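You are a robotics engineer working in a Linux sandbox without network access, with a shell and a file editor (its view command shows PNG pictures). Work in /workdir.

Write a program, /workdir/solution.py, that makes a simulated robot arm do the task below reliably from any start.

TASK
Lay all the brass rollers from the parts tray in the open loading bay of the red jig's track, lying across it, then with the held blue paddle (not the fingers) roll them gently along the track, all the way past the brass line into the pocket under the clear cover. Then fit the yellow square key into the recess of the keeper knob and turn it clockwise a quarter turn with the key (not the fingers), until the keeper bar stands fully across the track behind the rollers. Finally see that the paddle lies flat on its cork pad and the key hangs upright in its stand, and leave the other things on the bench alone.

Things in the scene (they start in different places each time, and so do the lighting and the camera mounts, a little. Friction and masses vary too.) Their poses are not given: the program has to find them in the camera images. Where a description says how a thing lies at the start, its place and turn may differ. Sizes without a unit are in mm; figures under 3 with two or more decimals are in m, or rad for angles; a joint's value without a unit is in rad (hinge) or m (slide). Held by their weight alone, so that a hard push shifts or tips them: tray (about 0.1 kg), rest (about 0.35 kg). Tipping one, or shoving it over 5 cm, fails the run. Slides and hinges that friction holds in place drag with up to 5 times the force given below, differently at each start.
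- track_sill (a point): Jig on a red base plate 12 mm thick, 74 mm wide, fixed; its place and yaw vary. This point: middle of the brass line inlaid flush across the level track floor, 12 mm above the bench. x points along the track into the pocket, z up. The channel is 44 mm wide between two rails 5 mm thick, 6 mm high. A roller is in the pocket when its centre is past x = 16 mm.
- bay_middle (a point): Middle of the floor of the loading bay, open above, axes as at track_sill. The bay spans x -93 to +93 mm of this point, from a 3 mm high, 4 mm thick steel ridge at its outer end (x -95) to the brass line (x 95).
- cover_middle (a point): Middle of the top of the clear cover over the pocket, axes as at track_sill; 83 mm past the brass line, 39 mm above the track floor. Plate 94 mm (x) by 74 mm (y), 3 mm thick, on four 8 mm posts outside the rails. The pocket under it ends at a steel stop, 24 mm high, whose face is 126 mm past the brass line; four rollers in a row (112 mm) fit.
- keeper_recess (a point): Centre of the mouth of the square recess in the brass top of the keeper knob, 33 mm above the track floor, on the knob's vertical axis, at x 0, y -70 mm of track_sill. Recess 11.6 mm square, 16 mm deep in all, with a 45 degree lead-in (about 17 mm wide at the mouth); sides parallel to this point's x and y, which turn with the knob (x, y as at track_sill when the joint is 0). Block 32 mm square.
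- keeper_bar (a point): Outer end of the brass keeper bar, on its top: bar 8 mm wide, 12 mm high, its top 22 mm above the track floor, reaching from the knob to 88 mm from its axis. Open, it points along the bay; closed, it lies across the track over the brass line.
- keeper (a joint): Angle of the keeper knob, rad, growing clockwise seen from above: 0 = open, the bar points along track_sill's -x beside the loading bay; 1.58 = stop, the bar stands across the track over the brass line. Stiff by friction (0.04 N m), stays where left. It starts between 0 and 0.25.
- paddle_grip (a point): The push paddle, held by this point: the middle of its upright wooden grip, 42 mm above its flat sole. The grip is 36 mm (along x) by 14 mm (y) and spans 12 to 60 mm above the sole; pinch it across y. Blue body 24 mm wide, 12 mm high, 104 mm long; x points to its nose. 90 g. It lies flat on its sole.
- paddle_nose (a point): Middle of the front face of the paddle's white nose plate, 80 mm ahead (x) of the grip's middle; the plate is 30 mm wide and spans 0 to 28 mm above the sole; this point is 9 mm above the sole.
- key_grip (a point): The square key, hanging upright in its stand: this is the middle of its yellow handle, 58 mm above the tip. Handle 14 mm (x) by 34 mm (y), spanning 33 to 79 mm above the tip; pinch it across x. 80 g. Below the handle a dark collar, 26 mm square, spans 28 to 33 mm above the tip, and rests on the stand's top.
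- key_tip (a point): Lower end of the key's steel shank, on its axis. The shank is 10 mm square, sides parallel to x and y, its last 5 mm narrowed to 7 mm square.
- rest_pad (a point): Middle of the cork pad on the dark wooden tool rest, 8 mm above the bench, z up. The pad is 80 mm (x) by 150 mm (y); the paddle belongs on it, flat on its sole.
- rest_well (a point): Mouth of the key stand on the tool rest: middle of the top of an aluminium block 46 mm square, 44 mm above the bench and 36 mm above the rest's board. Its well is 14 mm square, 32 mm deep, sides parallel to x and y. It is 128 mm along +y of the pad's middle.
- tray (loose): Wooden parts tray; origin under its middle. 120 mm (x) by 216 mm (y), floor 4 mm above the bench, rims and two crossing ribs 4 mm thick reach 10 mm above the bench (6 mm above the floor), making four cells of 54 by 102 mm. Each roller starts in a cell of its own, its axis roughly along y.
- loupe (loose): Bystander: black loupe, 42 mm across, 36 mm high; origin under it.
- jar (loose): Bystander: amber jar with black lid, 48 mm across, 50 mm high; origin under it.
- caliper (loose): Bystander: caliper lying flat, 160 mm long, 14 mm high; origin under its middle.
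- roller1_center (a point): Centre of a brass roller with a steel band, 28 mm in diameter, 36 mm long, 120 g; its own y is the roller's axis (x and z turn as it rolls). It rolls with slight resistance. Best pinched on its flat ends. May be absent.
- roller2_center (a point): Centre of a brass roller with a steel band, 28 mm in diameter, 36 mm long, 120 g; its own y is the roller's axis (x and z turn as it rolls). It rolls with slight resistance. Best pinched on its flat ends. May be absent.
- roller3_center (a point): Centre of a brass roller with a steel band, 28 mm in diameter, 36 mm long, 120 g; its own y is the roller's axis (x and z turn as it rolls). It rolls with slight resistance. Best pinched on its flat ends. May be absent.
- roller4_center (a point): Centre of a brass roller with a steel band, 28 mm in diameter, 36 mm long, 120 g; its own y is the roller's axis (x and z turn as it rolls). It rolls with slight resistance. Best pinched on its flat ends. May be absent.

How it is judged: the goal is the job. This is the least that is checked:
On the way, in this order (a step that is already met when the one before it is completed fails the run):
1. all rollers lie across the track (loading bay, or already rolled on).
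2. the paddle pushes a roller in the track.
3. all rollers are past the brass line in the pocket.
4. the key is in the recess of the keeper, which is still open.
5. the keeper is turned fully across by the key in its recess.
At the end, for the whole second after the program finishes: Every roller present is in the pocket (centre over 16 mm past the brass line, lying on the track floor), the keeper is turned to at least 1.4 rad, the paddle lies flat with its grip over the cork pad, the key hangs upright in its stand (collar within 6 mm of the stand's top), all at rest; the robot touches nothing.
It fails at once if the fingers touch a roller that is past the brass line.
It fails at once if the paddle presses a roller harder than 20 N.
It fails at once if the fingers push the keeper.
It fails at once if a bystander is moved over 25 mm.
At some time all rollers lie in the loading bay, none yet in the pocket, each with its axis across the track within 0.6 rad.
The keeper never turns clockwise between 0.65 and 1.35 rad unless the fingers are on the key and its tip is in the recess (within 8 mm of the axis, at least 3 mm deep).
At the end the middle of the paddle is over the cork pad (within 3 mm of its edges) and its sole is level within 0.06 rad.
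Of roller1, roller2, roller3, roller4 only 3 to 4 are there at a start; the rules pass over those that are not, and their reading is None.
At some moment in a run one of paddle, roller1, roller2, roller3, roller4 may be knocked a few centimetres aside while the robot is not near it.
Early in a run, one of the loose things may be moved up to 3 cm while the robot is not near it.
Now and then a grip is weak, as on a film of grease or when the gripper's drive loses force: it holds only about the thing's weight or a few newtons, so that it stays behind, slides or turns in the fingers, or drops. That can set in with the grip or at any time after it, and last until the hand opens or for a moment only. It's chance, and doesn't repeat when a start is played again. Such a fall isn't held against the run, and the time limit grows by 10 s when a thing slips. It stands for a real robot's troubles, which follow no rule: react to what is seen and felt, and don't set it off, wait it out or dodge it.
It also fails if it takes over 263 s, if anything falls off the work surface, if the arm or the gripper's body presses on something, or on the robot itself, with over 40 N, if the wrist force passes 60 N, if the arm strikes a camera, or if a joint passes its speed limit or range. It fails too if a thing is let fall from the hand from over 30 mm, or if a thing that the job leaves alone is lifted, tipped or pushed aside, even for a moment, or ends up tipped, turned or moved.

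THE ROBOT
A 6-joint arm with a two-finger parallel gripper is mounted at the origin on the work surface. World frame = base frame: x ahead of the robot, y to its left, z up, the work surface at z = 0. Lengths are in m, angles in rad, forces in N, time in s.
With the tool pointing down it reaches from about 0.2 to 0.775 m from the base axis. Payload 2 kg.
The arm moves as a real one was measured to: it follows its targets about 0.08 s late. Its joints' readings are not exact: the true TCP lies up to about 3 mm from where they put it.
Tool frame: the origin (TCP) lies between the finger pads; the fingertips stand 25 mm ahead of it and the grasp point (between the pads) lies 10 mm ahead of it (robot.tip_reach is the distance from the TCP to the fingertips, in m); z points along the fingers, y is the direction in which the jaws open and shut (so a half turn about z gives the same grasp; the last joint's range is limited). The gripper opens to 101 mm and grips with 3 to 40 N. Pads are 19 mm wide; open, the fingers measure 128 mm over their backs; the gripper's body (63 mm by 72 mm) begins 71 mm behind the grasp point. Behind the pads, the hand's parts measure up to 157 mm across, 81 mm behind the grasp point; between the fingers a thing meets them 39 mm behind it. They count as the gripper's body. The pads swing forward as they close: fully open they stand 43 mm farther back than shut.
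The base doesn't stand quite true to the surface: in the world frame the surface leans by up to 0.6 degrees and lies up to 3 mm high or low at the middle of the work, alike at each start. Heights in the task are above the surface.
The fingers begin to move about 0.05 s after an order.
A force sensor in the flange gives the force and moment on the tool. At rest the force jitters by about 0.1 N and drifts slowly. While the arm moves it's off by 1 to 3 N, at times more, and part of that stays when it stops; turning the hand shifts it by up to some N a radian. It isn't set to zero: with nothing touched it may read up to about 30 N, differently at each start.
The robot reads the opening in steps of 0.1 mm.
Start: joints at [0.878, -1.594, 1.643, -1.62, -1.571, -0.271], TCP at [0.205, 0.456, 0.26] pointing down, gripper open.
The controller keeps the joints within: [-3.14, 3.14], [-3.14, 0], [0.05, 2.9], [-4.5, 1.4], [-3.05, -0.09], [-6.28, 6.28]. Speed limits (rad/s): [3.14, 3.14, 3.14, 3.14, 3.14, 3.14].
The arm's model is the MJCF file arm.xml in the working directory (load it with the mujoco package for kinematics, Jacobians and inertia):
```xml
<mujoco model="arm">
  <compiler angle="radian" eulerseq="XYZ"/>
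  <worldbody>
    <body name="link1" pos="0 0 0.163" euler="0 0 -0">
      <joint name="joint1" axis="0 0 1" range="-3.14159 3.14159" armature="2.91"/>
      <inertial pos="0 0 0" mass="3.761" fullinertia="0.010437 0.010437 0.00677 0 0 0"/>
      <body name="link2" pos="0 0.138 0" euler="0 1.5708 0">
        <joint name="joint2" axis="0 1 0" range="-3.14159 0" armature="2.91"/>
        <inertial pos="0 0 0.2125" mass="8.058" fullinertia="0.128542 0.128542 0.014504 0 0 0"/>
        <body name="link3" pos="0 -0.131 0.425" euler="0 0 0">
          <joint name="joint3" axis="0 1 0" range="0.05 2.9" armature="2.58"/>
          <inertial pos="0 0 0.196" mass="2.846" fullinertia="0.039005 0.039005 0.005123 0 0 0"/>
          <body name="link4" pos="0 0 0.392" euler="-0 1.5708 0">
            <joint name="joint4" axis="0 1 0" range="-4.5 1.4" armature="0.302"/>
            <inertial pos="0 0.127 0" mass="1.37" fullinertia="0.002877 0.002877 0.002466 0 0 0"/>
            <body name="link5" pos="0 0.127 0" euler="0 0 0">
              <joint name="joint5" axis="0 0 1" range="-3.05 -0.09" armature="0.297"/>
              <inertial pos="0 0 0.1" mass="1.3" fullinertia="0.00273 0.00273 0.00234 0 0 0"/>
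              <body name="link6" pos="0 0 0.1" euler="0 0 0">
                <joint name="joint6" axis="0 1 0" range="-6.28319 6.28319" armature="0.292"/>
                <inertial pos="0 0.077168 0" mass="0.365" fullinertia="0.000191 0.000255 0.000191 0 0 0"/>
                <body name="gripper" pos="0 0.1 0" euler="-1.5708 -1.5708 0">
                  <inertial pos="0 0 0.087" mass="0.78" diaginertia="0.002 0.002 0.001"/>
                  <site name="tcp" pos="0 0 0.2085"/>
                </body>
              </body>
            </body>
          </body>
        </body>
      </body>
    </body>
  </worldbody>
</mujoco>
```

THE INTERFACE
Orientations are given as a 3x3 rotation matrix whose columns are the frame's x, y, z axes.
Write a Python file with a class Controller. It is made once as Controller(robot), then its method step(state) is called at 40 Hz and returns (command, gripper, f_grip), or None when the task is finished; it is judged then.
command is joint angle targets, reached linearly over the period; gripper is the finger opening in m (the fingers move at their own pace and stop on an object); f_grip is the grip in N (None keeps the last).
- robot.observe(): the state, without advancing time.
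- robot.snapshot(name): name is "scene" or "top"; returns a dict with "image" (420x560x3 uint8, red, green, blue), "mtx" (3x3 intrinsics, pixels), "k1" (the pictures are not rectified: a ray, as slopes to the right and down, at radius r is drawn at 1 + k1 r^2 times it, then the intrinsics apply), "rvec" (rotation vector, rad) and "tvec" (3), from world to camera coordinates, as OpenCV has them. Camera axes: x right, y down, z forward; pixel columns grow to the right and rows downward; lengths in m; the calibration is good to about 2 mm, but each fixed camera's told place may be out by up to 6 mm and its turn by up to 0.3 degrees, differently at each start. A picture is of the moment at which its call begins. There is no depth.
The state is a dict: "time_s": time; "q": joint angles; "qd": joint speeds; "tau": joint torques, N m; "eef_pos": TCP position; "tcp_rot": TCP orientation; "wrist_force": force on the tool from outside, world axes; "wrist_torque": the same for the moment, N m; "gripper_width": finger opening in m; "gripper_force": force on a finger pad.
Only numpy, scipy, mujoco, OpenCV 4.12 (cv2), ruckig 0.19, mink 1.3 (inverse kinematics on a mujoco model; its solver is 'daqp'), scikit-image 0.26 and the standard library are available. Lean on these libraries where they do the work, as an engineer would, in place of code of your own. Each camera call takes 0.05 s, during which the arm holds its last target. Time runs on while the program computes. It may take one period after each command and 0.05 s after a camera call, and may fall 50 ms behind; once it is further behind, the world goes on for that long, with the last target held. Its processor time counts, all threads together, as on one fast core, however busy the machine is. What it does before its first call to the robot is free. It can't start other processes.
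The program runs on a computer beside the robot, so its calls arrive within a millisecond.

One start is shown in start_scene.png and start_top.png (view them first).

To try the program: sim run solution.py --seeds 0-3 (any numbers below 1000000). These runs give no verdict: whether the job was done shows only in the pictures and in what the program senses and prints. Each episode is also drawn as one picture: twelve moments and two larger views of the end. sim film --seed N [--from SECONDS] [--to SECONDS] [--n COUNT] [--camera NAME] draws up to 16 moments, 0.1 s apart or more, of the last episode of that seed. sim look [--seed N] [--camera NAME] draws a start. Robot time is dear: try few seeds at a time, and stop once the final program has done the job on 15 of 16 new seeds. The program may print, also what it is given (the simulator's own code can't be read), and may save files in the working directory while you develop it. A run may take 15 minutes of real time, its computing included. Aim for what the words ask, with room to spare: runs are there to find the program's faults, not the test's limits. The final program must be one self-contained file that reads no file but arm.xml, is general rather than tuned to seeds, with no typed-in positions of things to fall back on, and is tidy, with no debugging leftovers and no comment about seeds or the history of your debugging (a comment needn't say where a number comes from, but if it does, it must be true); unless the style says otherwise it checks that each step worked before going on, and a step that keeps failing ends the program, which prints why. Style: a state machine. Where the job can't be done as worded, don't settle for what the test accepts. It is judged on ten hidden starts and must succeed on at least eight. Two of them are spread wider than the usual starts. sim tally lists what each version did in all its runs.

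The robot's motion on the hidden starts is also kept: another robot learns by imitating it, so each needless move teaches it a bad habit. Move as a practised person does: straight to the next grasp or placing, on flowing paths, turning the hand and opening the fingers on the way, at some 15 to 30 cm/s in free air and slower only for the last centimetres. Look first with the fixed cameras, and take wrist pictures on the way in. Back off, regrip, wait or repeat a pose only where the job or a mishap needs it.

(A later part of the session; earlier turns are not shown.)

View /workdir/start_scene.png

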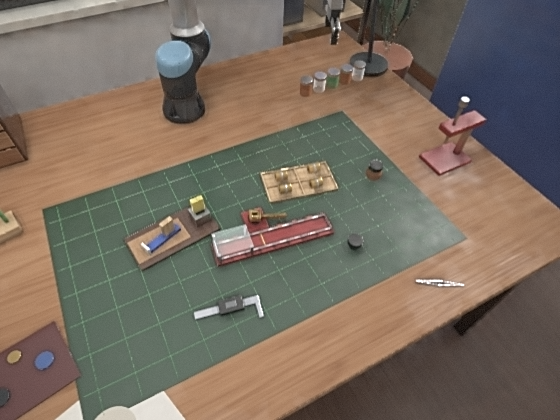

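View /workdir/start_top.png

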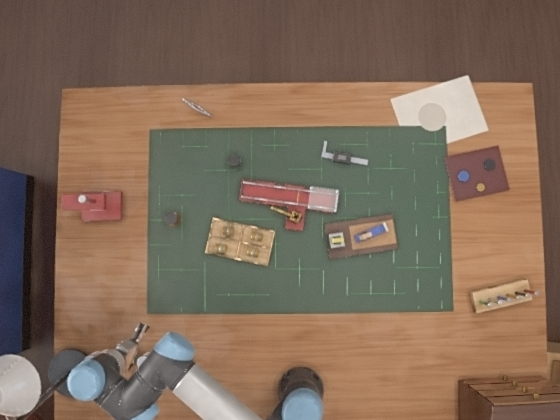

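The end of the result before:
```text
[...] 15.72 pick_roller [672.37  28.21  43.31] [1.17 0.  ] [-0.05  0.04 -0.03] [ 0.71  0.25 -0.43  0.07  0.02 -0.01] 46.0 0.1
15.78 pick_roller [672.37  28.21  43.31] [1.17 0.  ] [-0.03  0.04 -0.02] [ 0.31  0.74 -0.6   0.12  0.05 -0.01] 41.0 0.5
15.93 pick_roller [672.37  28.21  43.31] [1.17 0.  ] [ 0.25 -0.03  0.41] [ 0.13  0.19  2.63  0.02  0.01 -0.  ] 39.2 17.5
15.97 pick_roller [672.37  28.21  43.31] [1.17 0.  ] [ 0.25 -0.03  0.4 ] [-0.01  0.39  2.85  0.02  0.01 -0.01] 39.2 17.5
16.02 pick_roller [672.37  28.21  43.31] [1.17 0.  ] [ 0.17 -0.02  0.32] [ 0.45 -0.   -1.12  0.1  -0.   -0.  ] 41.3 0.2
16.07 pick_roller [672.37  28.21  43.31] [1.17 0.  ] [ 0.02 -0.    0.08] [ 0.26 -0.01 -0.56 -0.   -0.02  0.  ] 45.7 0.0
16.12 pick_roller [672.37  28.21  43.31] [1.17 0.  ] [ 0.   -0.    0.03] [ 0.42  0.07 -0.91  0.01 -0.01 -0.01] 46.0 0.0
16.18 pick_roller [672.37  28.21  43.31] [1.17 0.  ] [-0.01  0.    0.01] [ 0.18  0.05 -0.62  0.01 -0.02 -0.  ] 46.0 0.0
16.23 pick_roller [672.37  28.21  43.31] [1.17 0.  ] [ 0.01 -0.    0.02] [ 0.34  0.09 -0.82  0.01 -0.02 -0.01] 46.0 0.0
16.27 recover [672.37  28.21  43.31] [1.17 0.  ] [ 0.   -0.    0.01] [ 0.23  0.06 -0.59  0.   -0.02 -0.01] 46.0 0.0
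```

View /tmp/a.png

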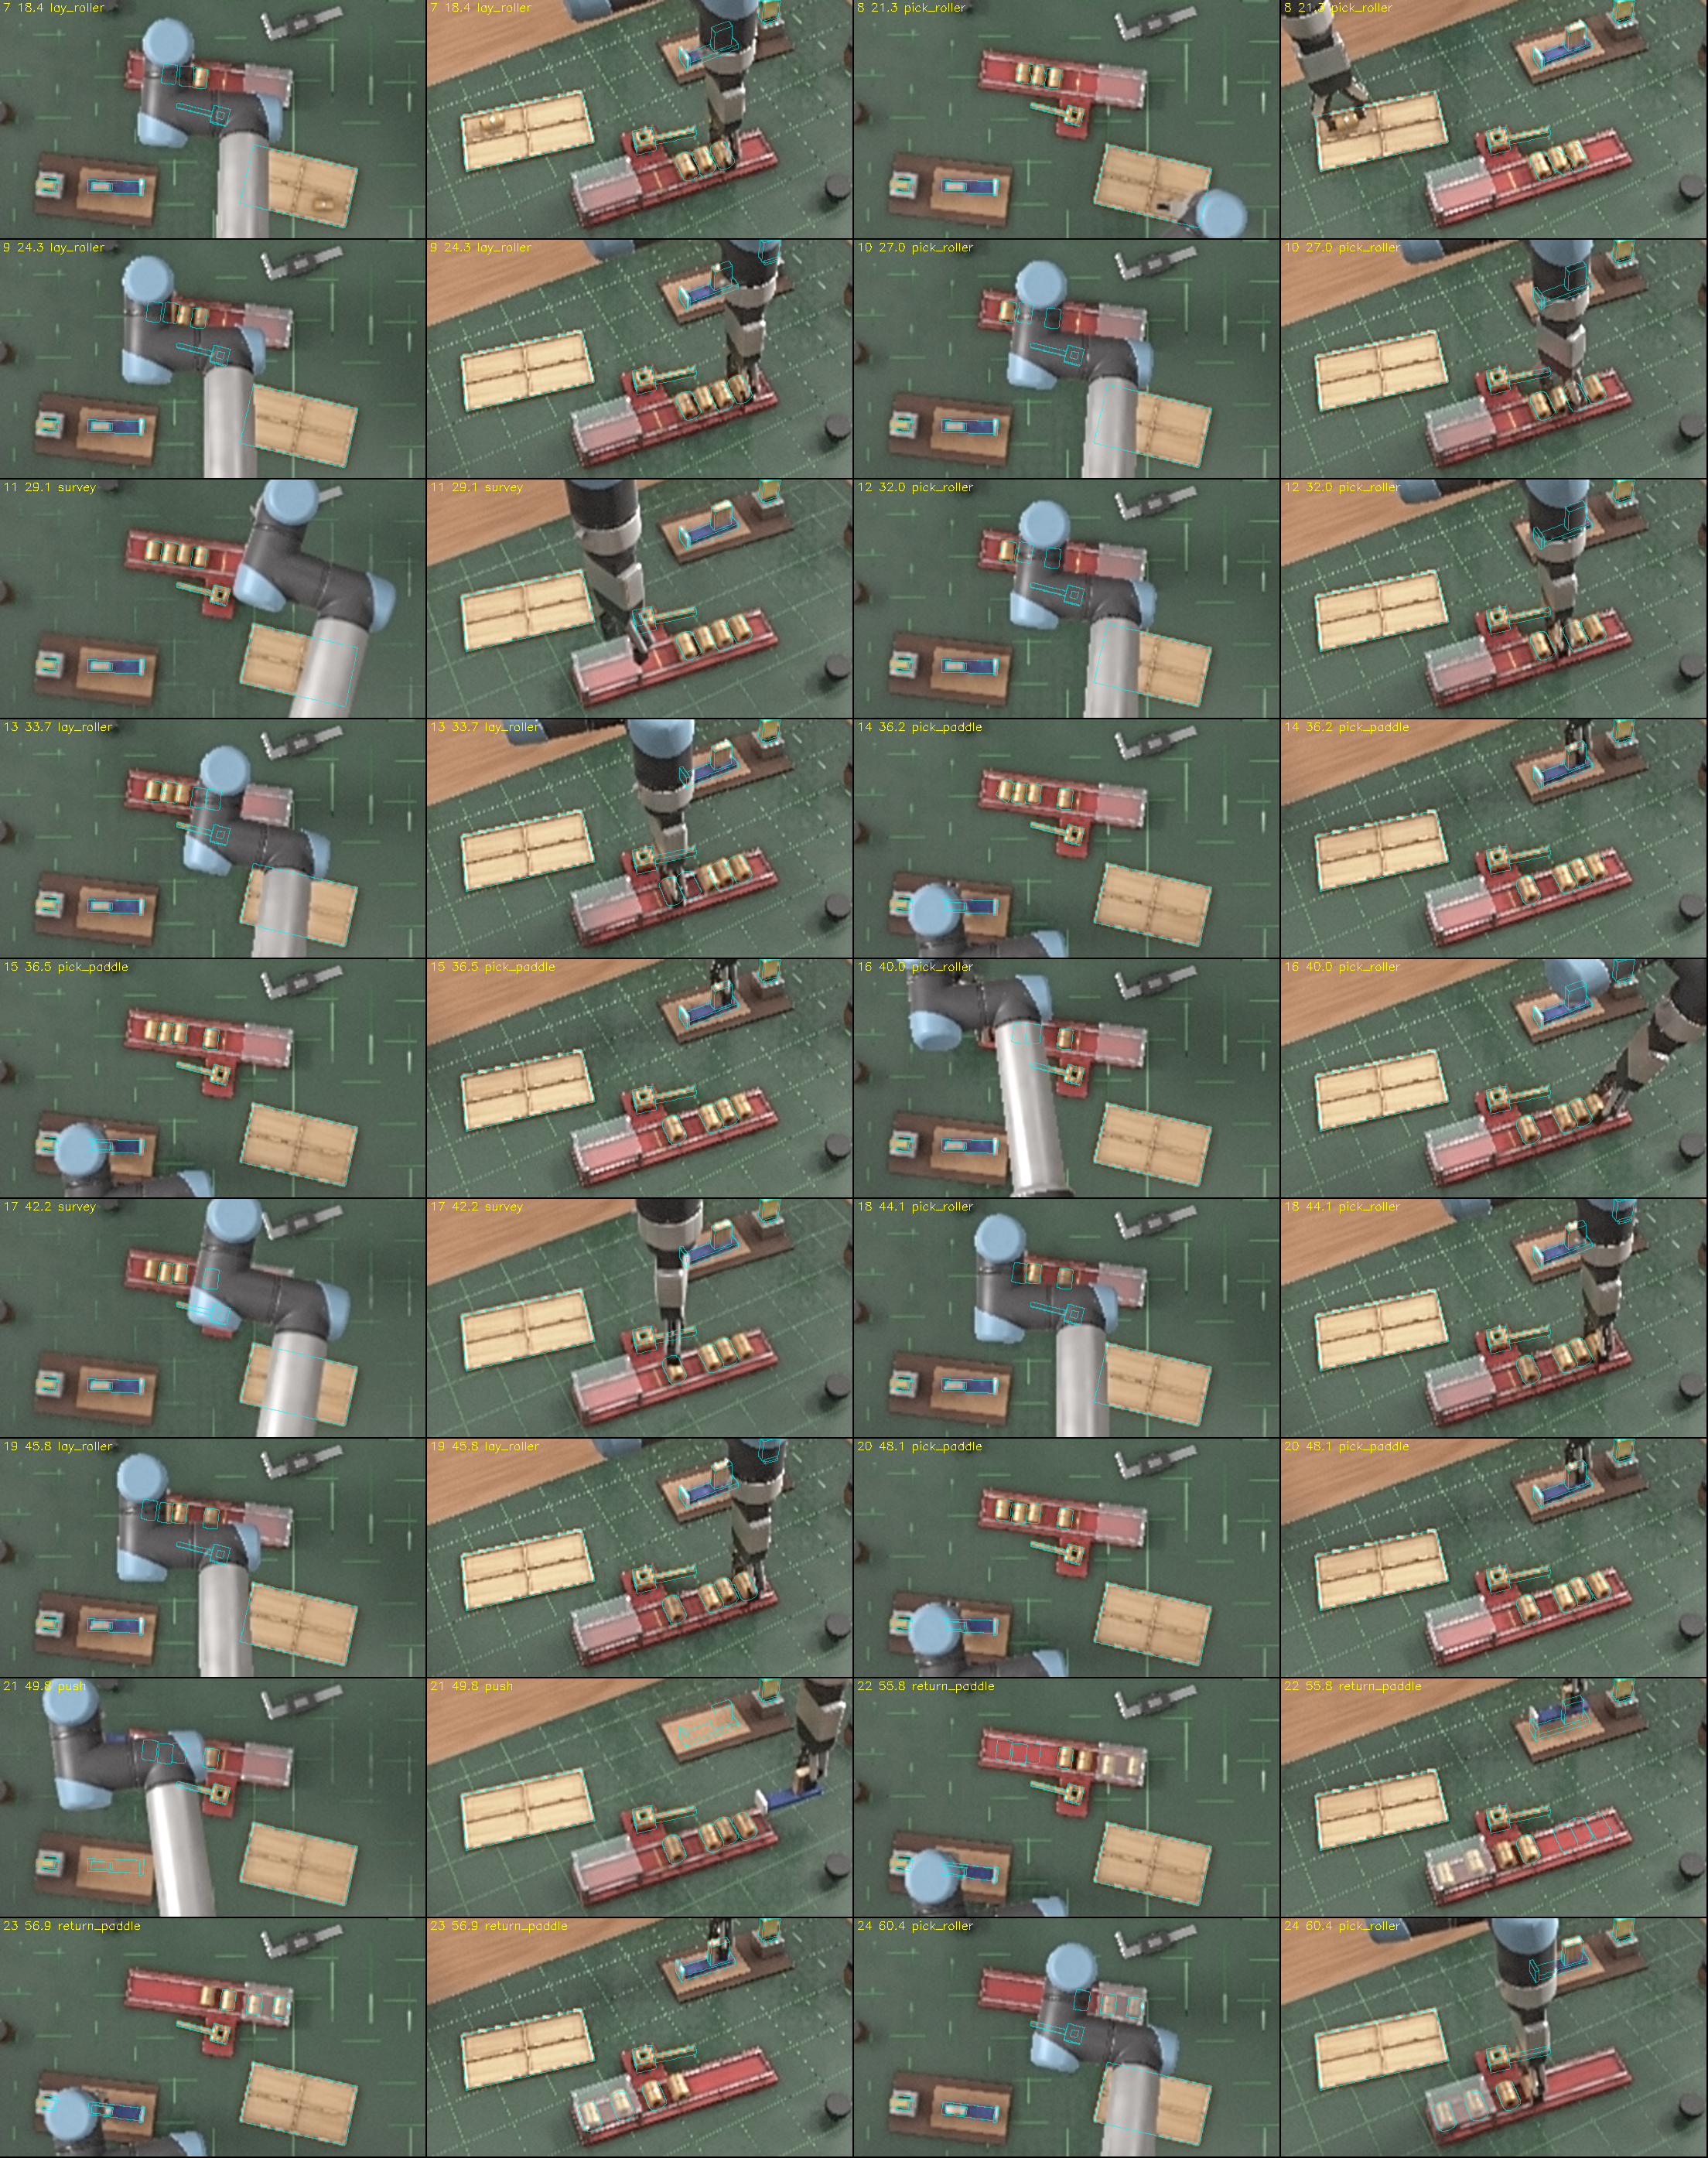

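```bash
cd /workdir; cat > dev/t14.py <<'E'
from util2 import *
ims=[]
for f in logs():
    R=read(f);print(f)
    for i,L in enumerate(R['look']):
        if L['held'] in('paddle','key') and L['cur'] in('push','return_paddle','insert_key'):
            S=scene_at(R,i,False);K={'paddle':THE_PADDLE,'key':THE_KEY}[L['held']];v=S.views['scene']
            g=pose(0,0,K.depth-tip_reach(.014),heading(L['grasp']));t=time.time();s=S.in_hand(K,g);d=inverse(g)@s
            print(i,round(L['t'],1),L['cur'],'%.2f'%likeness(v,K,v.hand@g),d[:3,3]*1e3,round(d[0,2],3),S.track_places('scene')*1e3 if S.track_places('scene') is not None else None,[round(T[0,3]*1e3) for T in S.track],round(time.time()-t,2))
            ims.append(overlay(v.camera,rgb(R,i,'scene'),[(K.shape,v.hand@s)],6))
sheet(ims,7,'/tmp/b.png')
E
dev/py dev/t14.py; dev/py dev/looks.py 1799223694672943295 43 62
```

View /tmp/b.png

View /tmp/a.png

```text
/workdir/data/log_1799223694603729516.pkl
21 49.8 push 0.94 [0. 0. 0.] 0.0 [-150. -117.  -90.  -26.] [-151, -119, -92, -27] 0.04
22 55.8 return_paddle 0.90 [ 0.26 -0.    2.68] 0.04 [-25.  11.  61. 113.] [-151, -119, -92, -27] 0.04
/workdir/data/log_1799223694635333949.pkl
17 40.2 push 0.91 [1.23 0.   0.99] 0.181 [-177. -150. -123.] [-174, -147, -120] 0.04
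18 44.1 return_paddle 0.87 [ 1.11  0.   -2.01] 0.151 [-73. -46. -19.] [-174, -147, -120] 0.04
21 48.5 push 0.91 [-0.09 -0.    2.82] 0.018 [-73. -46. -19.] [-72, -45, -18] 0.04
23 51.9 return_paddle 0.89 [0. 0. 0.] 0.0 [-74. -47. -20.] [-72, -45, -18] 0.04
26 56.1 push 0.90 [-0.29 -0.    3.2 ] 0.019 [-73. -46. -19.] [-72, -45, -18] 0.04
28 59.6 return_paddle 0.89 [0. 0. 0.] 0.0 [-73. -46. -19.] [-72, -45, -18] 0.03
31 63.8 push 0.91 [0. 0. 0.] 0.0 [-73. -46. -19.] [-72, -45, -18] 0.03
32 68.9 return_paddle 0.89 [0. 0. 0.] 0.0 [ 58.  85. 112.] [-72, -45, -18] 0.03
35 74.0 insert_key 0.81 [0. 0. 0.] 0.0 [ 59.  86. 113.] [60, 87, 114] 0.0
/workdir/data/log_1799223694672943295.pkl
15 36.9 push 0.95 [0. 0. 0.] 0.0 [-146. -119.  -92.  -65.  -38.] [-136, -107, -80, -53] 0.04
16 42.5 return_paddle 0.88 [ 0.16 -0.    2.61] 0.015 [  6.  33.  60.  87. 114.] [-136, -107, -80, -53] 0.03
19 47.7 insert_key 0.90 [0. 0. 0.] 0.0 [  6.  33.  60.  87. 114.] [33, 60, 87, 114] 0.0
23 56.8 insert_key 0.37 [0. 0. 0.] 0.0 [  6.  33.  60.  87. 114.] [33, 60, 87, 114] 0.0
/workdir/data/log_1799223694781848273.pkl
21 50.9 push 0.94 [2.28 0.   6.12] 0.034 [-177. -150.   -6.] [-172, -145, -8] 0.03
22 53.7 return_paddle 0.87 [1.46 0.   3.93] 0.016 [-177. -150.   -6.] [-172, -145, -8] 0.04
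25 57.7 push 0.94 [ 2.13 -0.    5.68] 0.036 [-177. -150.   -6.] [-172, -145, -8] 0.04
26 60.5 return_paddle 0.89 [ 1.38 -0.    3.69] 0.023 [-177. -150.   -6.] [-172, -145, -8] 0.04
30 65.8 push 0.94 [1.45 0.   5.64] 0.02 [-177. -150.   -6.] [-172, -145, -8] 0.04
31 68.7 return_paddle 0.87 [0.51 0.   3.88] 0.01 [-177. -150.   -6.] [-172, -145, -8] 0.04
34 72.7 push 0.94 [1.91 0.   5.21] 0.033 [-177. -150.   -6.] [-172, -145, -8] 0.04
35 75.5 return_paddle 0.88 [1.4  0.   3.72] 0.031 [-177. -150.   -6.] [-172, -145, -8] 0.04
38 79.5 push 0.95 [1.84 0.   5.19] 0.03 [-177. -150.   -6.] [-172, -145, -8] 0.04
39 82.3 return_paddle 0.89 [1.24 0.   3.63] 0.023 [-177. -150.   -6.] [-172, -145, -8] 0.04
42 86.3 push 0.95 [1.98 0.   5.64] 0.036 [-177. -150.   -6.] [-172, -145, -8] 0.04
43 89.1 return_paddle 0.90 [1.26 0.   3.72] 0.026 [-177. -150.   -6.] [-172, -145, -8] 0.04
17 43.5 return_paddle keeper 0.09 [(33, 0, 0.0), (60, 0, 0.0), (87, 0, 0.0), (114, 0, 0.0)] []
18 45.5 pick_key keeper 0.09 [(33, 0, 0.0), (60, 0, 0.0), (87, 0, 0.0), (114, 0, 0.0)] []
19 47.7 insert_key keeper 0.09 [(33, 0, 0.0), (60, 0, 0.0), (87, 0, 0.0), (114, 0, 0.0)] []
20 51.3 return_key keeper 0.09 [(33, 0, 0.0), (60, 0, 0.0), (87, 0, 0.0), (114, 0, 0.0)] []
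21 52.8 survey keeper 0.09 [(33, 0, 0.0), (60, 0, 0.0), (87, 0, 0.0), (114, 0, 0.0)] []
22 54.7 pick_key keeper 0.09 [(33, 0, 0.0), (60, 0, 0.0), (87, 0, 0.0), (114, 0, 0.0)] []
23 56.8 insert_key keeper 0.09 [(33, 0, 0.0), (60, 0, 0.0), (87, 0, 0.0), (114, 0, 0.0)] []
24 60.6 return_key keeper 0.09 [(33, 0, 0.0), (60, 0, 0.0), (87, 0, 0.0), (114, 0, 0.0)] []
```

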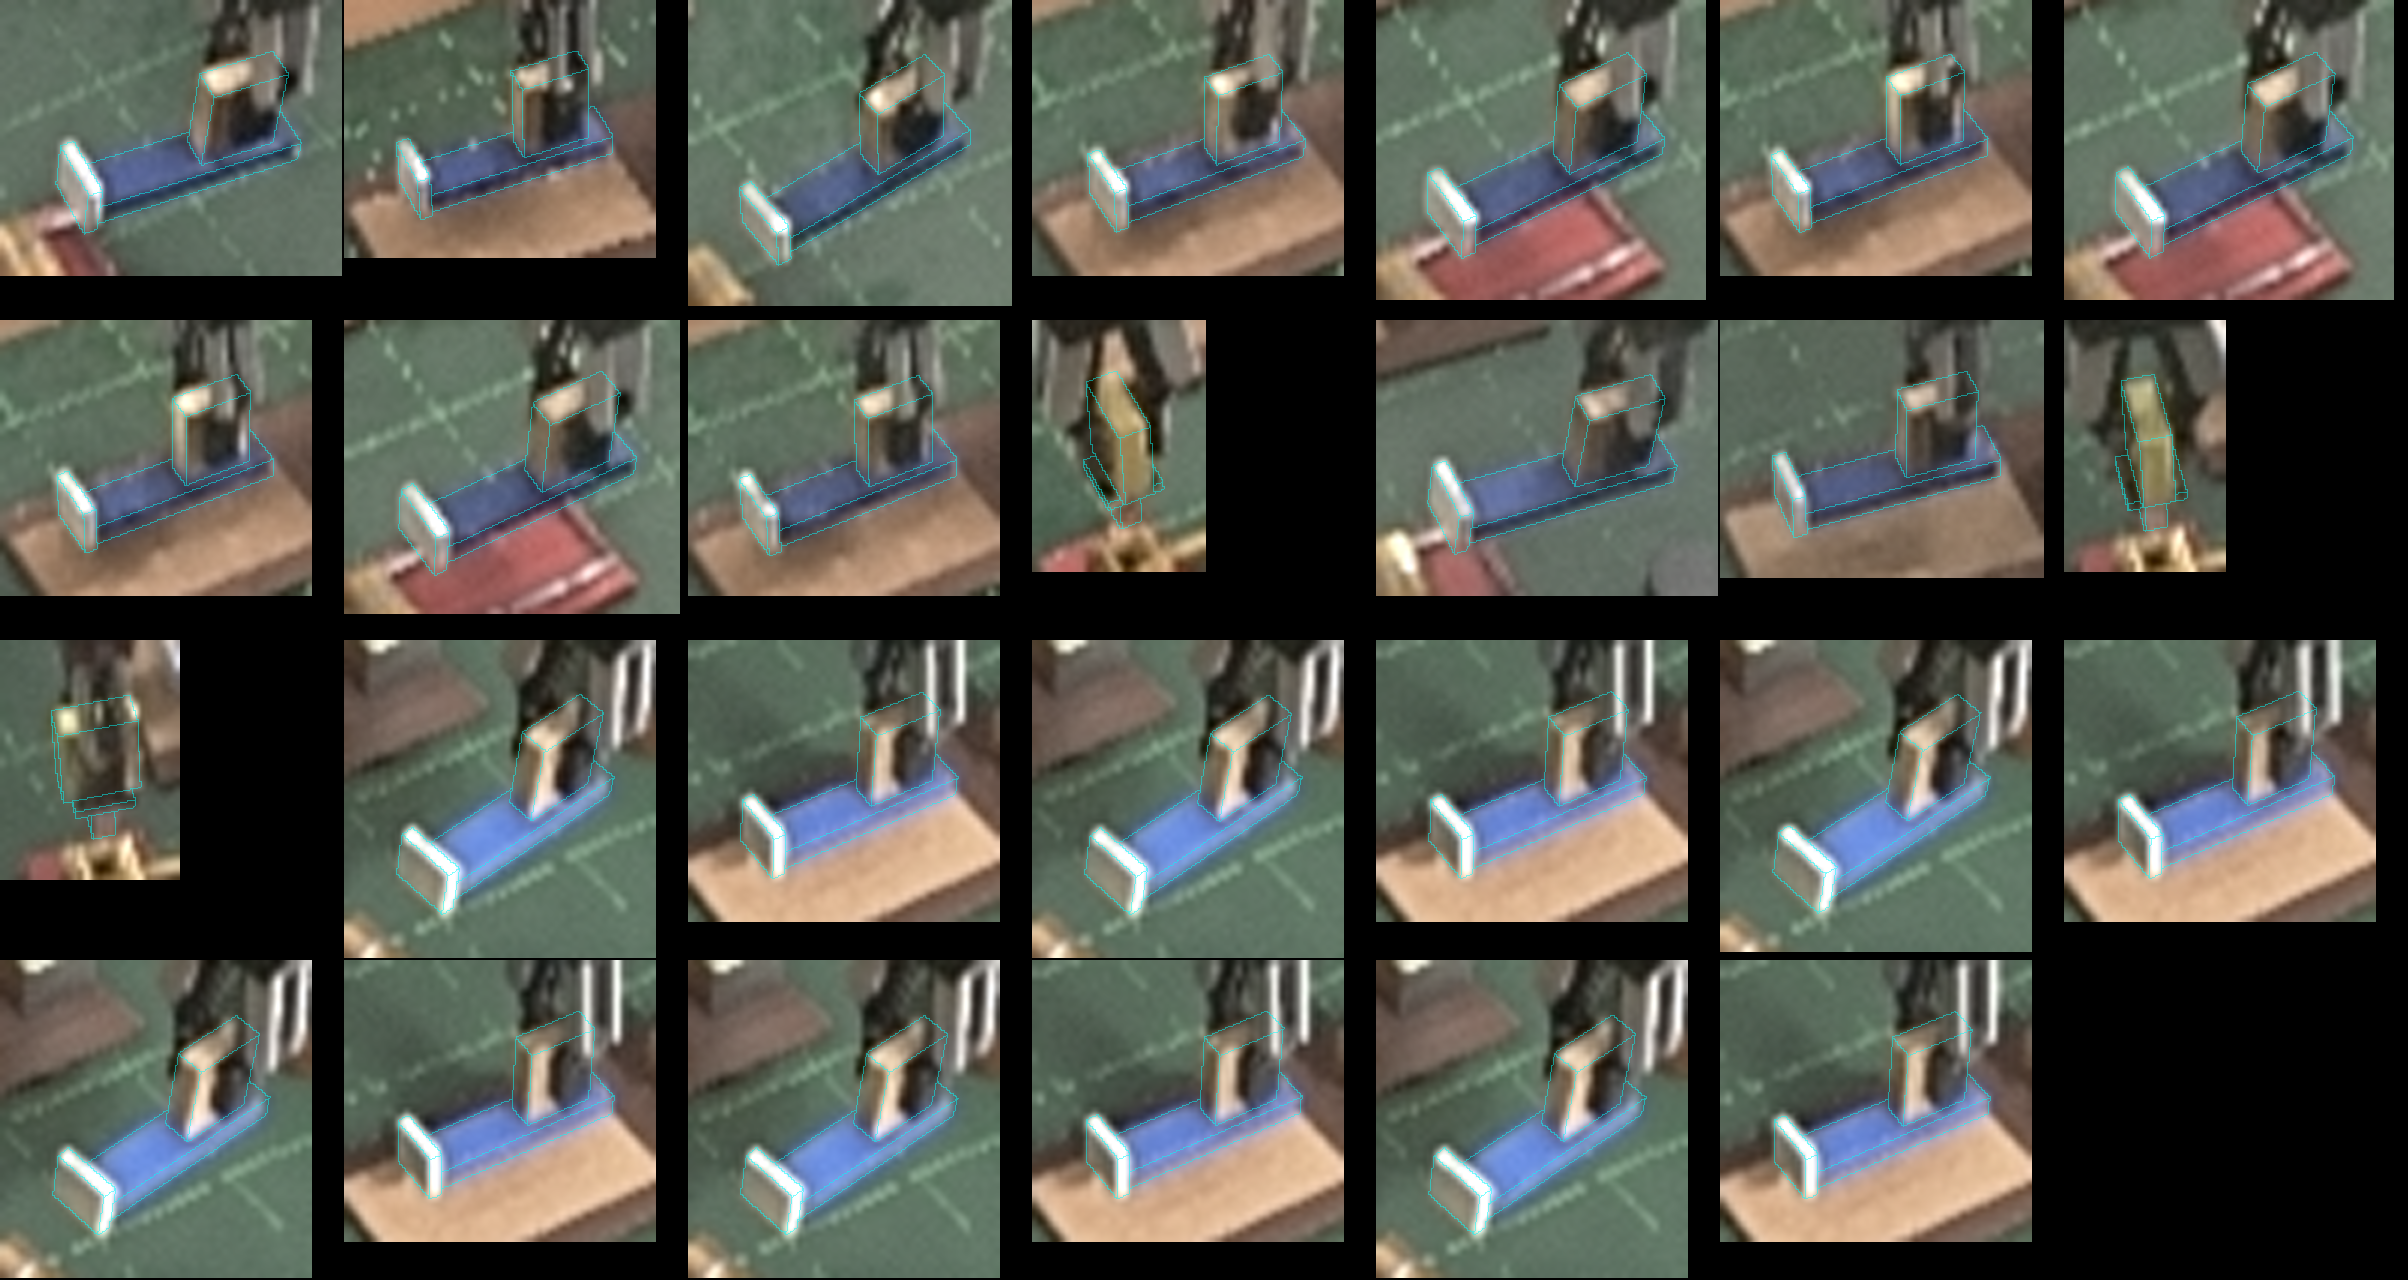

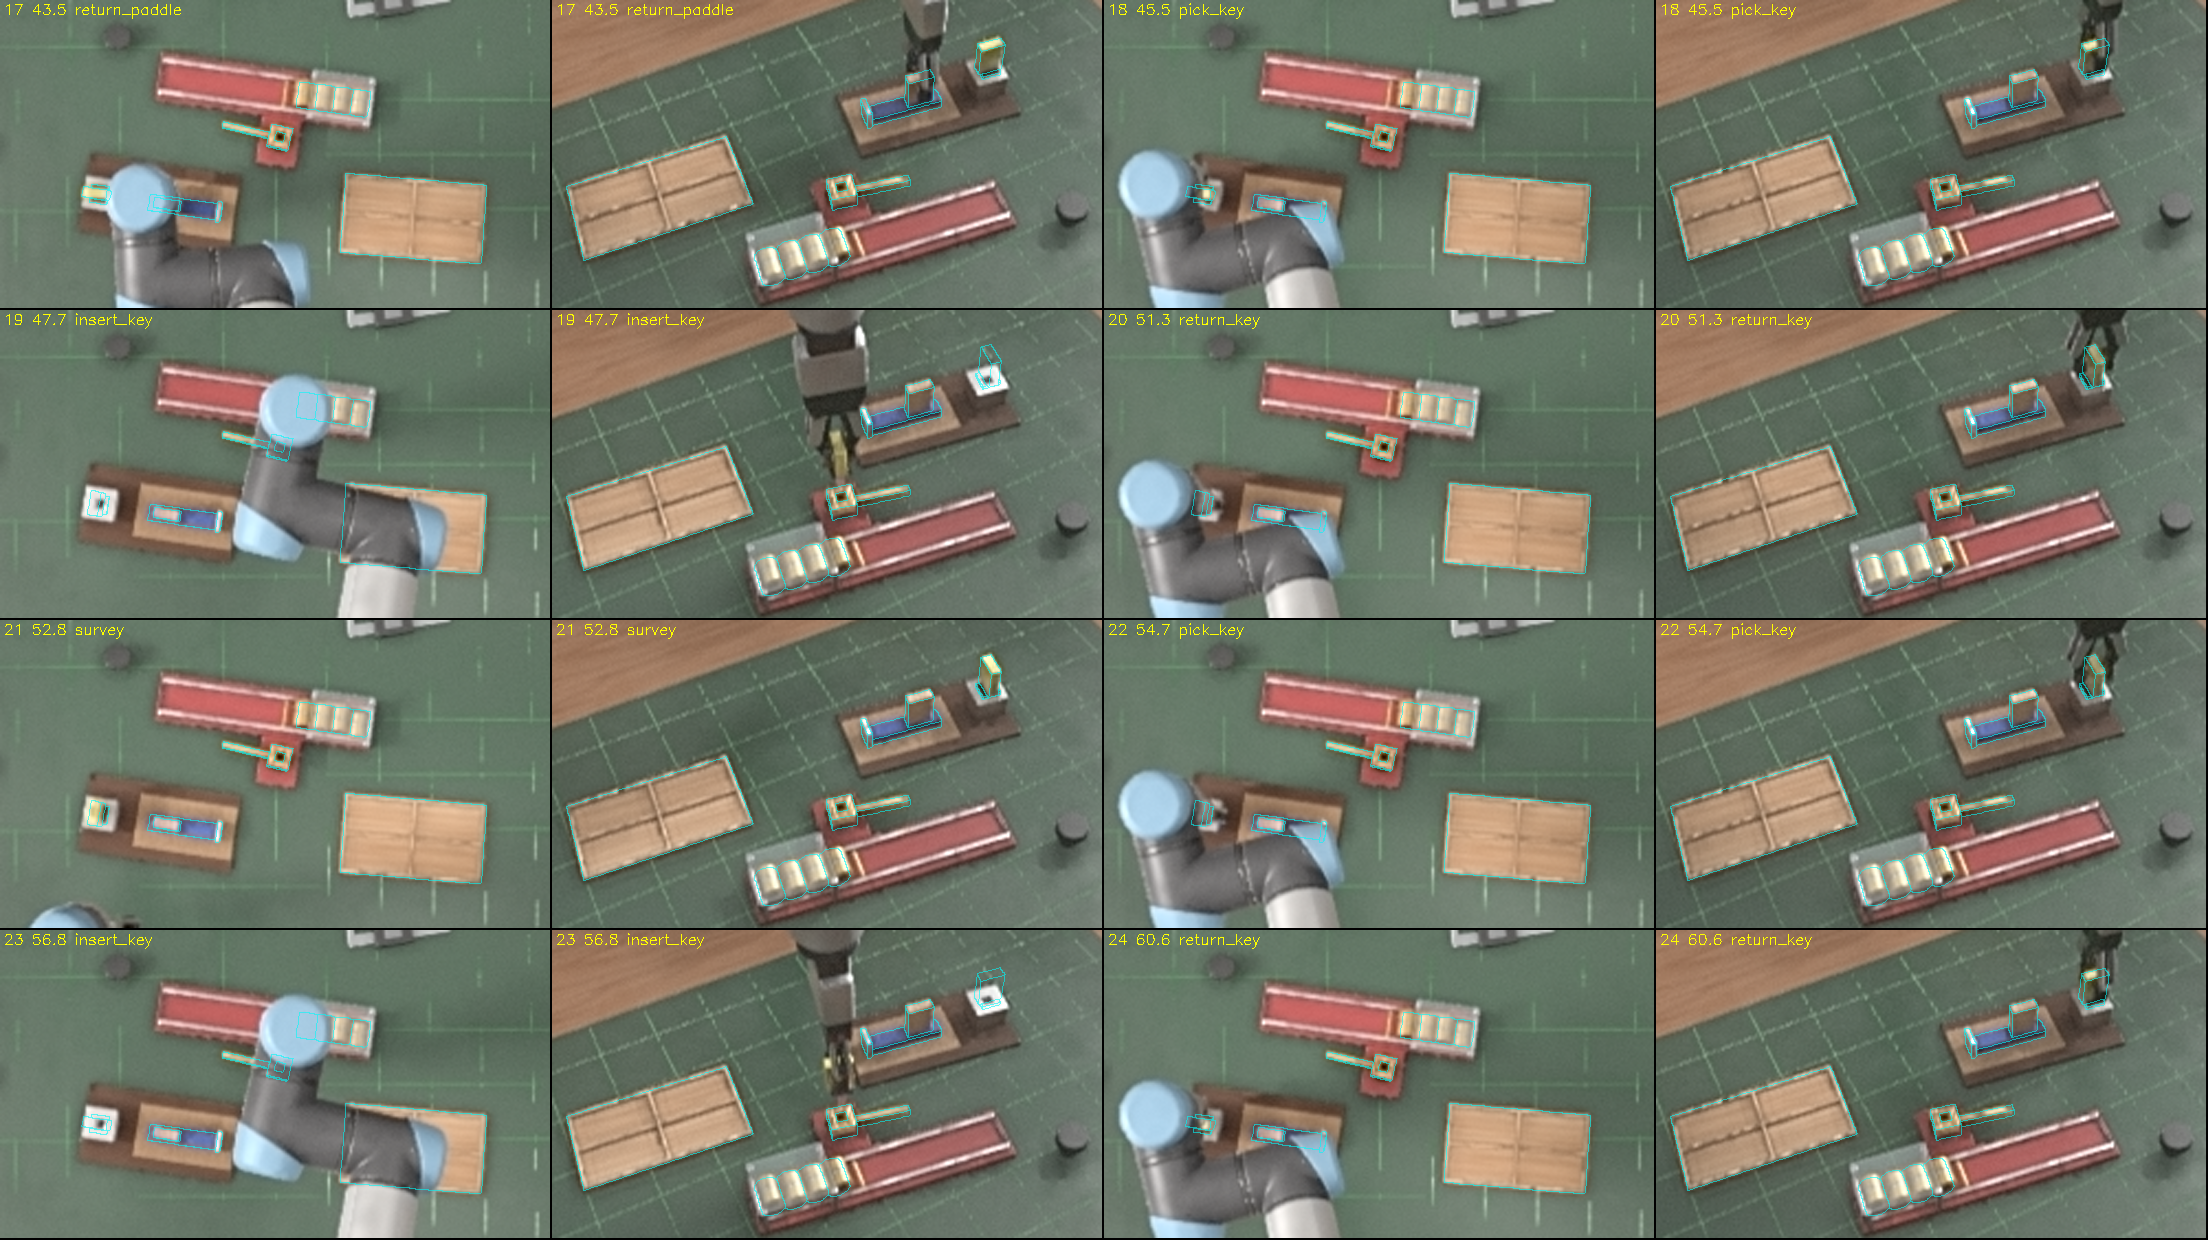

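```bash
cd /workdir; python - <<'E'
p='src/1_base.py';s=open(p).read()
s=s.replace('''PADDLE = Shape(box(-30, 74, -12, 12, -42, -30, BLUE, 4), box(74, 80, -15, 15, -42, -14, WHITE, 5),
               box(-18, 18, -7, 7, -30, 18, WOOD, 5))''','''PADDLE_FOOT = box(-30, 74, -12, 12, -42, -30, BLUE, 4), box(74, 80, -15, 15, -42, -14, WHITE, 5)
PADDLE_GRIP = box(-18, 18, -7, 7, -30, 18, WOOD, 5)
PADDLE, FOOT, GRIP = Shape(*PADDLE_FOOT, PADDLE_GRIP), Shape(*PADDLE_FOOT), Shape(PADDLE_GRIP)''')
s=s.replace('''    """Which pixels of a camera the robot leaves free: free_but_pads counts the finger pads as free too."""''','''    """Which pixels of a camera the robot leaves free."""''')
s=s.replace('''        robot = outline(camera, [(linkage(width), self.hand)])''','''        robot = outline(camera, [(gripper(width), self.hand)])''')
s=s.replace('''        self.free_but_pads = 1 - robot
        self.free = 1 - cv2.dilate(robot | outline(camera, [(pads(width), self.hand)]), np.ones((3, 3)))''','''        self.free = 1 - cv2.dilate(robot, np.ones((3, 3)))''')
a=s.index("def pads(");b=s.index("def hand_points")
s=s[:a]+'''def gripper(width):
    """The gripper's silhouette: body, links and pads."""
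    w, tip = width / MM / 2, -tip_reach(width) / MM
    parts = [box(-18, 18, -37, 37, 70, 200, GREY)]
    for s in (1, -1):
        parts += [Part(oblong(-12, 12, s * w, s * (w + 22), tip + 27), oblong(-12, 12, 0, s * 26, 80), GREY),
                  box(-9.5, 9.5, s * w, s * (w + 9), tip, tip + 32, GREY)]
    return Shape(*parts, plain=True)


'''+s[b:]
open(p,'w').write(s)
p='src/2_scene.py';s=open(p).read()
a=s.index("def row_of_rollers");b=s.index("def tinted")
s=s[:a]+'''def row_of_rollers(filled, most):
    """The centres of the rollers that best cover a profile (1 on a roller, 0 off it), with one sample to the mm."""
    gain = np.convolve(filled - 0.5, np.ones(28), "valid") - 1
    best = [(0.0, ())] * (len(gain) + 28)  # for each length of the profile, the best row within it
    for _ in range(most):
        fewer, best = best, best[:28]
        for i, g in enumerate(gain):
            best.append(max(best[-1], fewer[i + 28], (fewer[i][0] + g, fewer[i][1] + (i + 14,))))
    return list(best[-1][1])


'''+s[b:]
s=s.replace("def likeness(view, kind, T, context=()):","def likeness(view, kind, T):").replace("[(kind.shape, T), *context], window, 2)","[(kind.shape, T)], window, 2)")
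s=s.replace("np.arange(-190, 128) * MM","np.arange(-188, 126) * MM").replace("/ 0.55, 0, 1))]","/ 0.55, 0, 1), self.count)]")
a=s.index("                T = self.jig @ local\n");b=s.index("                self.track[k] = ")
s=s[:a]+'''                T = self.jig @ local
                neighbours = [(ROLLER, self.jig @ U) for U in self.track if 0 < apart(U, local) < 0.045]
                seen, explained = fit_flat([top], ROLLER, T, FROM_CLOSE[:2], neighbours)
                points, _, scores = self.pattern.scores(top, T[:3, 3], (0.004, 0.004))
                yaw = self.pattern.peak(points, scores / 15)[1]
                if abs(wrap(yaw - heading(T), np.pi)) > 0.35:
                    askew, better = fit_flat([top], ROLLER, pose(*T[:3, 3], yaw), FROM_CLOSE * 2, neighbours)
                    seen = askew if better > explained else seen
                seen = inverse(self.jig) @ seen
'''+s[b:]
s=s.replace('''        brass = cv2.morphologyEx(np.uint8(brass)''','''        x, y, _ = np.moveaxis(apply(inverse(self.jig), points), -1, 0)
        brass &= ~((x > -0.02) & (x < 0.134) & (abs(y) < 0.027))  # the fingers may not touch a roller there
        brass = cv2.morphologyEx(np.uint8(brass)''')
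a=s.index("        swings = np.arange(-1.2");b=s.index("    # -- room to move")
s=s[:a]+'''        swings = np.arange(-1.2, 1.21, 0.15) if kind is THE_PADDLE else (0,)
        slip = np.zeros(3)
        if agreement(slip) < 0.85:
            best = max(((0, dz, swing) for dz in np.arange(0, -0.031, -0.003) for swing in swings), key=agreement)
            slip = np.array(best) if agreement(best) > max(agreement(slip) + 0.08, 0.7) else slip
        if kind is THE_PADDLE:
            mask = view.free & (1 - outline(view.camera, [(GRIP, view.hand @ slipped(*slip))]))
            slip = slip + fit([view], lambda p: [(FOOT, view.hand @ slipped(*slip + p))], (1.5 * MM, 1.5 * MM, 0.03),
                              FROM_NEAR, mask=lambda _: mask)[0]
        return slipped(*slip) if abs(slip[0]) > 0.004 or slip[1] < -0.0035 or abs(slip[2]) > 0.06 else grasp

'''+s[b:]
open(p,'w').write(s)
E
cat > dev/t15.py <<'E'
from util2 import *
for f in logs():
    R=read(f);print(f)
    for i,L in enumerate(R['look']):
        S=scene_at(R,i,False) if i else None;t=time.time()
        if i and S.read_track(): print(i,[(round(T[0,3]*1e3),round(T[1,3]*1e3),round(float(heading(T)),2)) for T in S.track],(S.track_places('scene')*1e3).round() if S.track_places('scene') is not None else None,round(time.time()-t,2))
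E
dev/py dev/t15.py | awk 'NR%1==0' | cut -c1-130; sed -i 's/t=time.time();s=S.in_hand(K,g)/t=time.time();exec(open("src\/2_scene.py").read().replace("abs(slip[0]) > 0.004 or","True or"),globals());S.__class__=Scene;s=S.in_hand(K,g)/' dev/t14.py;  dev/py dev/t14.py | cut -c1-70; dev/py - <<'E'
from util2 import *
R=read(1799223694672943295);i=len(R['look'])-1;S=scene_at(R,i,False);print(R['look'][i]['cur'],S.key,R['end'][0]['key'],[likeness(v,THE_KEY,S.key) for v in S.views.values()],S.rest@WELL,R['end'][0]['rest']@WELL)
E
```

```text
/workdir/data/log_1799223694603729516.pkl
1 [] [] 0.0
2 [] [] 0.0
4 [(-46, 0, 0.01)] [-45.] 0.01
6 [(-77, 0, -0.03), (-49, 0, 0.0)] [-77. -49.] 0.04
8 [(-107, 0, 0.01), (-79, 0, -0.05), (-51, 0, 0.02)] [-108.  -80.  -50.] 0.07
14 [(-145, 0, 0.01), (-117, -1, -0.02), (-89, 1, 0.01), (-27, 0, 0.01)] [-145. -117.  -89.  -26.] 0.05
15 [(-145, 0, 0.0), (-117, -1, -0.02), (-89, 1, 0.01), (-27, 0, 0.01)] [-145. -117.  -89.  -26.] 0.05
20 [(-150, -1, 0.02), (-119, -3, 0.01), (-91, 1, -0.01), (-26, 0, -0.0)] [-151. -118.  -90.  -26.] 0.06
22 [(-21, 1, -0.02), (10, 0, 0.0), (61, 0, 0.0), (112, 0, 0.0)] [-25.  12.  62. 112.] 0.03
23 [(-33, 1, 0.01), (8, 0, 0.0), (62, 0, 0.0), (112, 0, 0.0)] [-33.   9.  62. 112.] 0.03
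25 [(-33, 0, -0.02), (8, 0, 0.0), (61, 0, 0.0), (112, 0, 0.0)] [-33.   9.  62. 112.] 0.03
26 [(-33, 1, -0.01), (8, 0, 0.0), (62, 0, 0.0), (112, 0, 0.0)] [-33.   9.  62. 112.] 0.03
27 [(-33, 1, -0.02), (8, 0, 0.0), (61, 0, 0.0), (112, 0, 0.0)] [-33.   9.  62. 112.] 0.03
/workdir/data/log_1799223694635333949.pkl
1 [] [] 0.0
2 [] [] 0.0
4 [(-45, -1, -0.01)] [-44.] 0.02
10 [(-78, -1, 0.0), (-40, 0, 0.06)] [-77. -39.] 0.04
16 [(-174, 0, -0.04), (-146, -1, -0.02), (-118, -4, 0.02)] [-174. -146. -118.] 0.03
18 [(-72, 0, -0.01), (-44, 0, 0.02), (-16, -4, -0.03)] [-73. -45. -17.] 0.06
19 [(-72, 0, 0.0), (-44, 0, 0.0), (-16, -4, -0.04)] [-73. -45. -17.] 0.06
20 [(-72, 0, -0.01), (-44, 0, 0.02), (-16, -4, -0.04)] [-73. -45. -17.] 0.06
23 [(-72, 0, -0.03), (-44, 0, 0.01), (-16, -4, -0.04)] [-73. -45. -17.] 0.06
24 [(-72, 0, -0.02), (-44, 0, 0.01), (-16, -4, -0.04)] [-73. -45. -17.] 0.06
25 [(-72, 0, -0.02), (-44, 0, 0.01), (-16, -4, -0.04)] [-73. -45. -17.] 0.06
28 [(-72, 0, -0.03), (-44, 0, 0.01), (-16, -4, -0.03)] [-73. -45. -17.] 0.06
29 [(-72, 0, -0.02), (-44, 0, 0.01), (-16, -4, -0.03)] [-73. -45. -17.] 0.06
30 [(-72, 0, 0.01), (-44, 0, -0.01), (-16, -4, -0.02)] [-73. -45. -17.] 0.06
32 [(56, 0, 0.0), (84, 0, 0.0), (112, 0, 0.0)] [ 56.  84. 112.] 0.0
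33 [(56, 0, 0.0), (84, 0, 0.0), (112, 0, 0.0)] [ 56.  84. 112.] 0.0
34 [(56, 0, 0.0), (84, 0, 0.0), (112, 0, 0.0)] [ 56.  84. 112.] 0.0
37 [(56, 0, 0.0), (84, 0, 0.0), (112, 0, 0.0)] [ 56.  84. 112.] 0.0
38 [(56, 0, 0.0), (84, 0, 0.0), (112, 0, 0.0)] [ 56.  84. 112.] 0.0
/workdir/data/log_1799223694672943295.pkl
1 [] [] 0.0
2 [] [] 0.0
4 [(-43, 0, -0.01)] [-43.] 0.02
10 [(-105, 1, 0.02), (-77, 0, -0.02)] [-105.  -77.] 0.04
12 [(-136, 0, -0.01), (-108, 1, 0.04), (-80, 0, -0.03)] [-137. -109.  -81.] 0.05
14 [(-135, 0, -0.01), (-107, 1, 0.03), (-79, 0, -0.02), (-51, 0, -0.04)] [-137. -109.  -81.  -53.] 0.06
16 [(28, 0, 0.0), (56, 0, 0.0), (84, 0, 0.0), (112, 0, 0.0)] [ 28.  56.  84. 112.] 0.0
17 [(28, 0, 0.0), (56, 0, 0.0), (84, 0, 0.0), (112, 0, 0.0)] [ 28.  56.  84. 112.] 0.0
18 [(28, 0, 0.0), (56, 0, 0.0), (84, 0, 0.0), (112, 0, 0.0)] [ 28.  56.  84. 112.] 0.0
20 [(28, 0, 0.0), (56, 0, 0.0), (84, 0, 0.0), (112, 0, 0.0)] [ 28.  56.  84. 112.] 0.0
21 [(28, 0, 0.0), (56, 0, 0.0), (84, 0, 0.0), (112, 0, 0.0)] [ 28.  56.  84. 112.] 0.0
22 [(28, 0, 0.0), (56, 0, 0.0), (84, 0, 0.0), (112, 0, 0.0)] [ 28.  56.  84. 112.] 0.0
24 [(28, 0, 0.0), (56, 0, 0.0), (84, 0, 0.0), (112, 0, 0.0)] [ 28.  56.  84. 112.] 0.0
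25 [(28, 0, 0.0), (56, 0, 0.0), (84, 0, 0.0), (112, 0, 0.0)] [ 28.  56.  84. 112.] 0.0
/workdir/data/log_1799223694781848273.pkl
1 [] [] 0.0
2 [] [] 0.0
4 [(-45, 0, 1.56)] [-42.] 0.02
10 [(-82, 0, -1.48), (-31, 0, 1.57)] [-79. -29.] 0.03
19 [(-172, -2, -0.01), (-144, -2, -0.01), (-7, -1, 1.56)] [-174. -146.   -6.] 0.04
20 [(-172, -2, -0.01), (-144, -2, -0.02), (-7, -1, 1.56)] [-174. -146.   -5.] 0.04
22 [(-172, -2, -0.01), (-144, -2, -0.01), (-7, -1, 1.55)] [-174. -146.   -5.] 0.04
23 [(-172, -2, -0.01), (-144, -2, -0.02), (-7, -1, 1.55)] [-174. -146.   -5.] 0.04
24 [(-172, -2, -0.01), (-144, -2, -0.01), (-7, -1, 1.56)] [-174. -146.   -5.] 0.04
26 [(-172, -2, -0.01), (-144, -2, -0.01), (-7, -1, 1.56)] [-174. -146.   -5.] 0.04
27 [(-172, -2, -0.01), (-144, -2, -0.01), (-7, -1, 1.55)] [-174. -146.   -5.] 0.04
28 [(-172, -2, -0.01), (-144, -2, -0.01), (-7, -1, 1.56)] [-174. -146.   -5.] 0.04
29 [(-172, -2, -0.01), (-144, -2, -0.02), (-7, -1, 1.56)] [-174. -146.   -5.] 0.04
31 [(-172, -2, -0.01), (-144, -2, -0.02), (-7, -1, 1.57)] [-174. -146.   -5.] 0.04
32 [(-172, -2, -0.01), (-144, -2, -0.02), (-7, -1, 1.56)] [-174. -146.   -5.] 0.04
33 [(-172, -2, -0.01), (-144, -2, -0.01), (-7, -1, 1.56)] [-174. -146.   -5.] 0.04
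35 [(-172, -2, -0.01), (-144, -2, -0.02), (-7, -1, 1.56)] [-174. -146.   -5.] 0.04
36 [(-172, -2, -0.01), (-144, -2, -0.01), (-7, -1, 1.57)] [-174. -146.   -5.] 0.04
37 [(-172, -2, -0.01), (-144, -2, -0.01), (-7, -1, 1.56)] [-174. -146.   -5.] 0.04
39 [(-172, -2, -0.0), (-144, -2, -0.02), (-7, -1, 1.56)] [-174. -146.   -5.] 0.04
40 [(-172, -2, -0.01), (-144, -2, -0.01), (-7, -1, 1.57)] [-174. -146.   -5.] 0.04
41 [(-172, -2, -0.01), (-144, -2, -0.02), (-7, -1, 1.56)] [-174. -146.   -5.] 0.04
43 [(-172, -2, -0.01), (-144, -2, -0.02), (-7, -1, 1.56)] [-174. -146.   -5.] 0.04
44 [(-172, -2, -0.01), (-144, -2, -0.01), (-7, -1, 1.56)] [-174. -146.   -5.] 0.04
/workdir/data/log_1799223694603729516.pkl
21 49.8 push 0.94 [-0.32  0.    2.27] 0.02 [-150. -118.  -90.  -26.] [
22 55.8 return_paddle 0.90 [-0.01  0.    2.76] 0.045 [-25.  12.  62. 1
/workdir/data/log_1799223694635333949.pkl
17 40.2 push 0.91 [-0.12 -0.   -0.98] 0.154 [-174. -146. -118.] [-174,
18 44.1 return_paddle 0.87 [ 1.    0.   -3.64] 0.134 [-73. -45. -17.] 
21 48.5 push 0.91 [-0.07 -0.    2.99] 0.025 [-73. -45. -17.] [-72, -45
23 51.9 return_paddle 0.89 [0.4  0.   1.42] 0.01 [-73. -45. -17.] [-72
26 56.1 push 0.90 [-0.36 -0.    3.06] 0.021 [-73. -45. -17.] [-72, -45
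28 59.6 return_paddle 0.89 [0.1  0.   0.81] -0.004 [-73. -45. -17.] [-
31 63.8 push 0.91 [-0.03  0.    2.84] 0.012 [-73. -45. -17.] [-72, -45
32 68.9 return_paddle 0.89 [ 0.99 -0.    1.72] -0.004 [ 56.  84. 112.]
35 74.0 insert_key 0.81 [0. 0. 0.] 0.0 [ 56.  84. 112.] [60, 87, 114] 
/workdir/data/log_1799223694672943295.pkl
15 36.9 push 0.95 [-0.05  0.    2.13] 0.016 [-135. -107.  -79.  -51.] 
16 42.5 return_paddle 0.88 [ 0.45 -0.    2.99] 0.024 [ 28.  56.  84. 1
19 47.7 insert_key 0.90 [0. 0. 0.] 0.0 [ 28.  56.  84. 112.] [33, 60, 
23 56.8 insert_key 0.37 [0. 0. 0.] 0.0 [ 28.  56.  84. 112.] [33, 60, 
/workdir/data/log_1799223694781848273.pkl
21 50.9 push 0.94 [0.98 0.   2.66] -0.002 [-174. -146.   -5.] [-172, -
22 53.7 return_paddle 0.87 [1.38 0.   3.08] 0.009 [-174. -146.   -5.] 
25 57.7 push 0.94 [ 0.8  -0.    2.05] -0.005 [-174. -146.   -5.] [-172
26 60.5 return_paddle 0.89 [ 1.19 -0.    2.71] 0.014 [-174. -146.   -5
30 65.8 push 0.94 [0.59 0.   2.46] -0.013 [-174. -146.   -5.] [-172, -
31 68.7 return_paddle 0.87 [0.24 0.   3.04] 0.001 [-174. -146.   -5.] 
34 72.7 push 0.94 [0.65 0.   1.89] -0.005 [-174. -146.   -5.] [-172, -
35 75.5 return_paddle 0.88 [1.1  0.   2.99] 0.02 [-174. -146.   -5.] [
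38 79.5 push 0.95 [0.91 0.   2.36] 0.002 [-174. -146.   -5.] [-172, -1
39 82.3 return_paddle 0.89 [1.16 0.   2.82] 0.013 [-174. -146.   -5.] 
42 86.3 push 0.95 [0.65 0.   2.1 ] -0.001 [-174. -146.   -5.] [-172, -
43 89.1 return_paddle 0.90 [1.15 0.   2.92] 0.017 [-174. -146.   -5.] 
survey [[-0.99 -0.15  0.    0.51]
 [ 0.15 -0.99  0.    0.27]
 [ 0.    0.    1.    0.07]
 [ 0.    0.    0.    1.  ]] [[-0.99 -0.15  0.    0.51]
 [ 0.15 -0.99  0.    0.27]
 [ 0.    0.    1.    0.07]
 [ 0.    0.    0.    1.  ]] [0.8846523761749268, 0.846221923828125] [[ 0.99  0.15  0.    0.51]
 [-0.15  0.99  0.    0.27]
 [ 0.    0.    1.    0.07]
 [ 0.    0.    0.    1.  ]] [[ 0.99  0.15  0.    0.51]
 [-0.15  0.99  0.    0.27]
 [ 0.    0.    1.    0.07]
 [ 0.    0.    0.    1.  ]]
```

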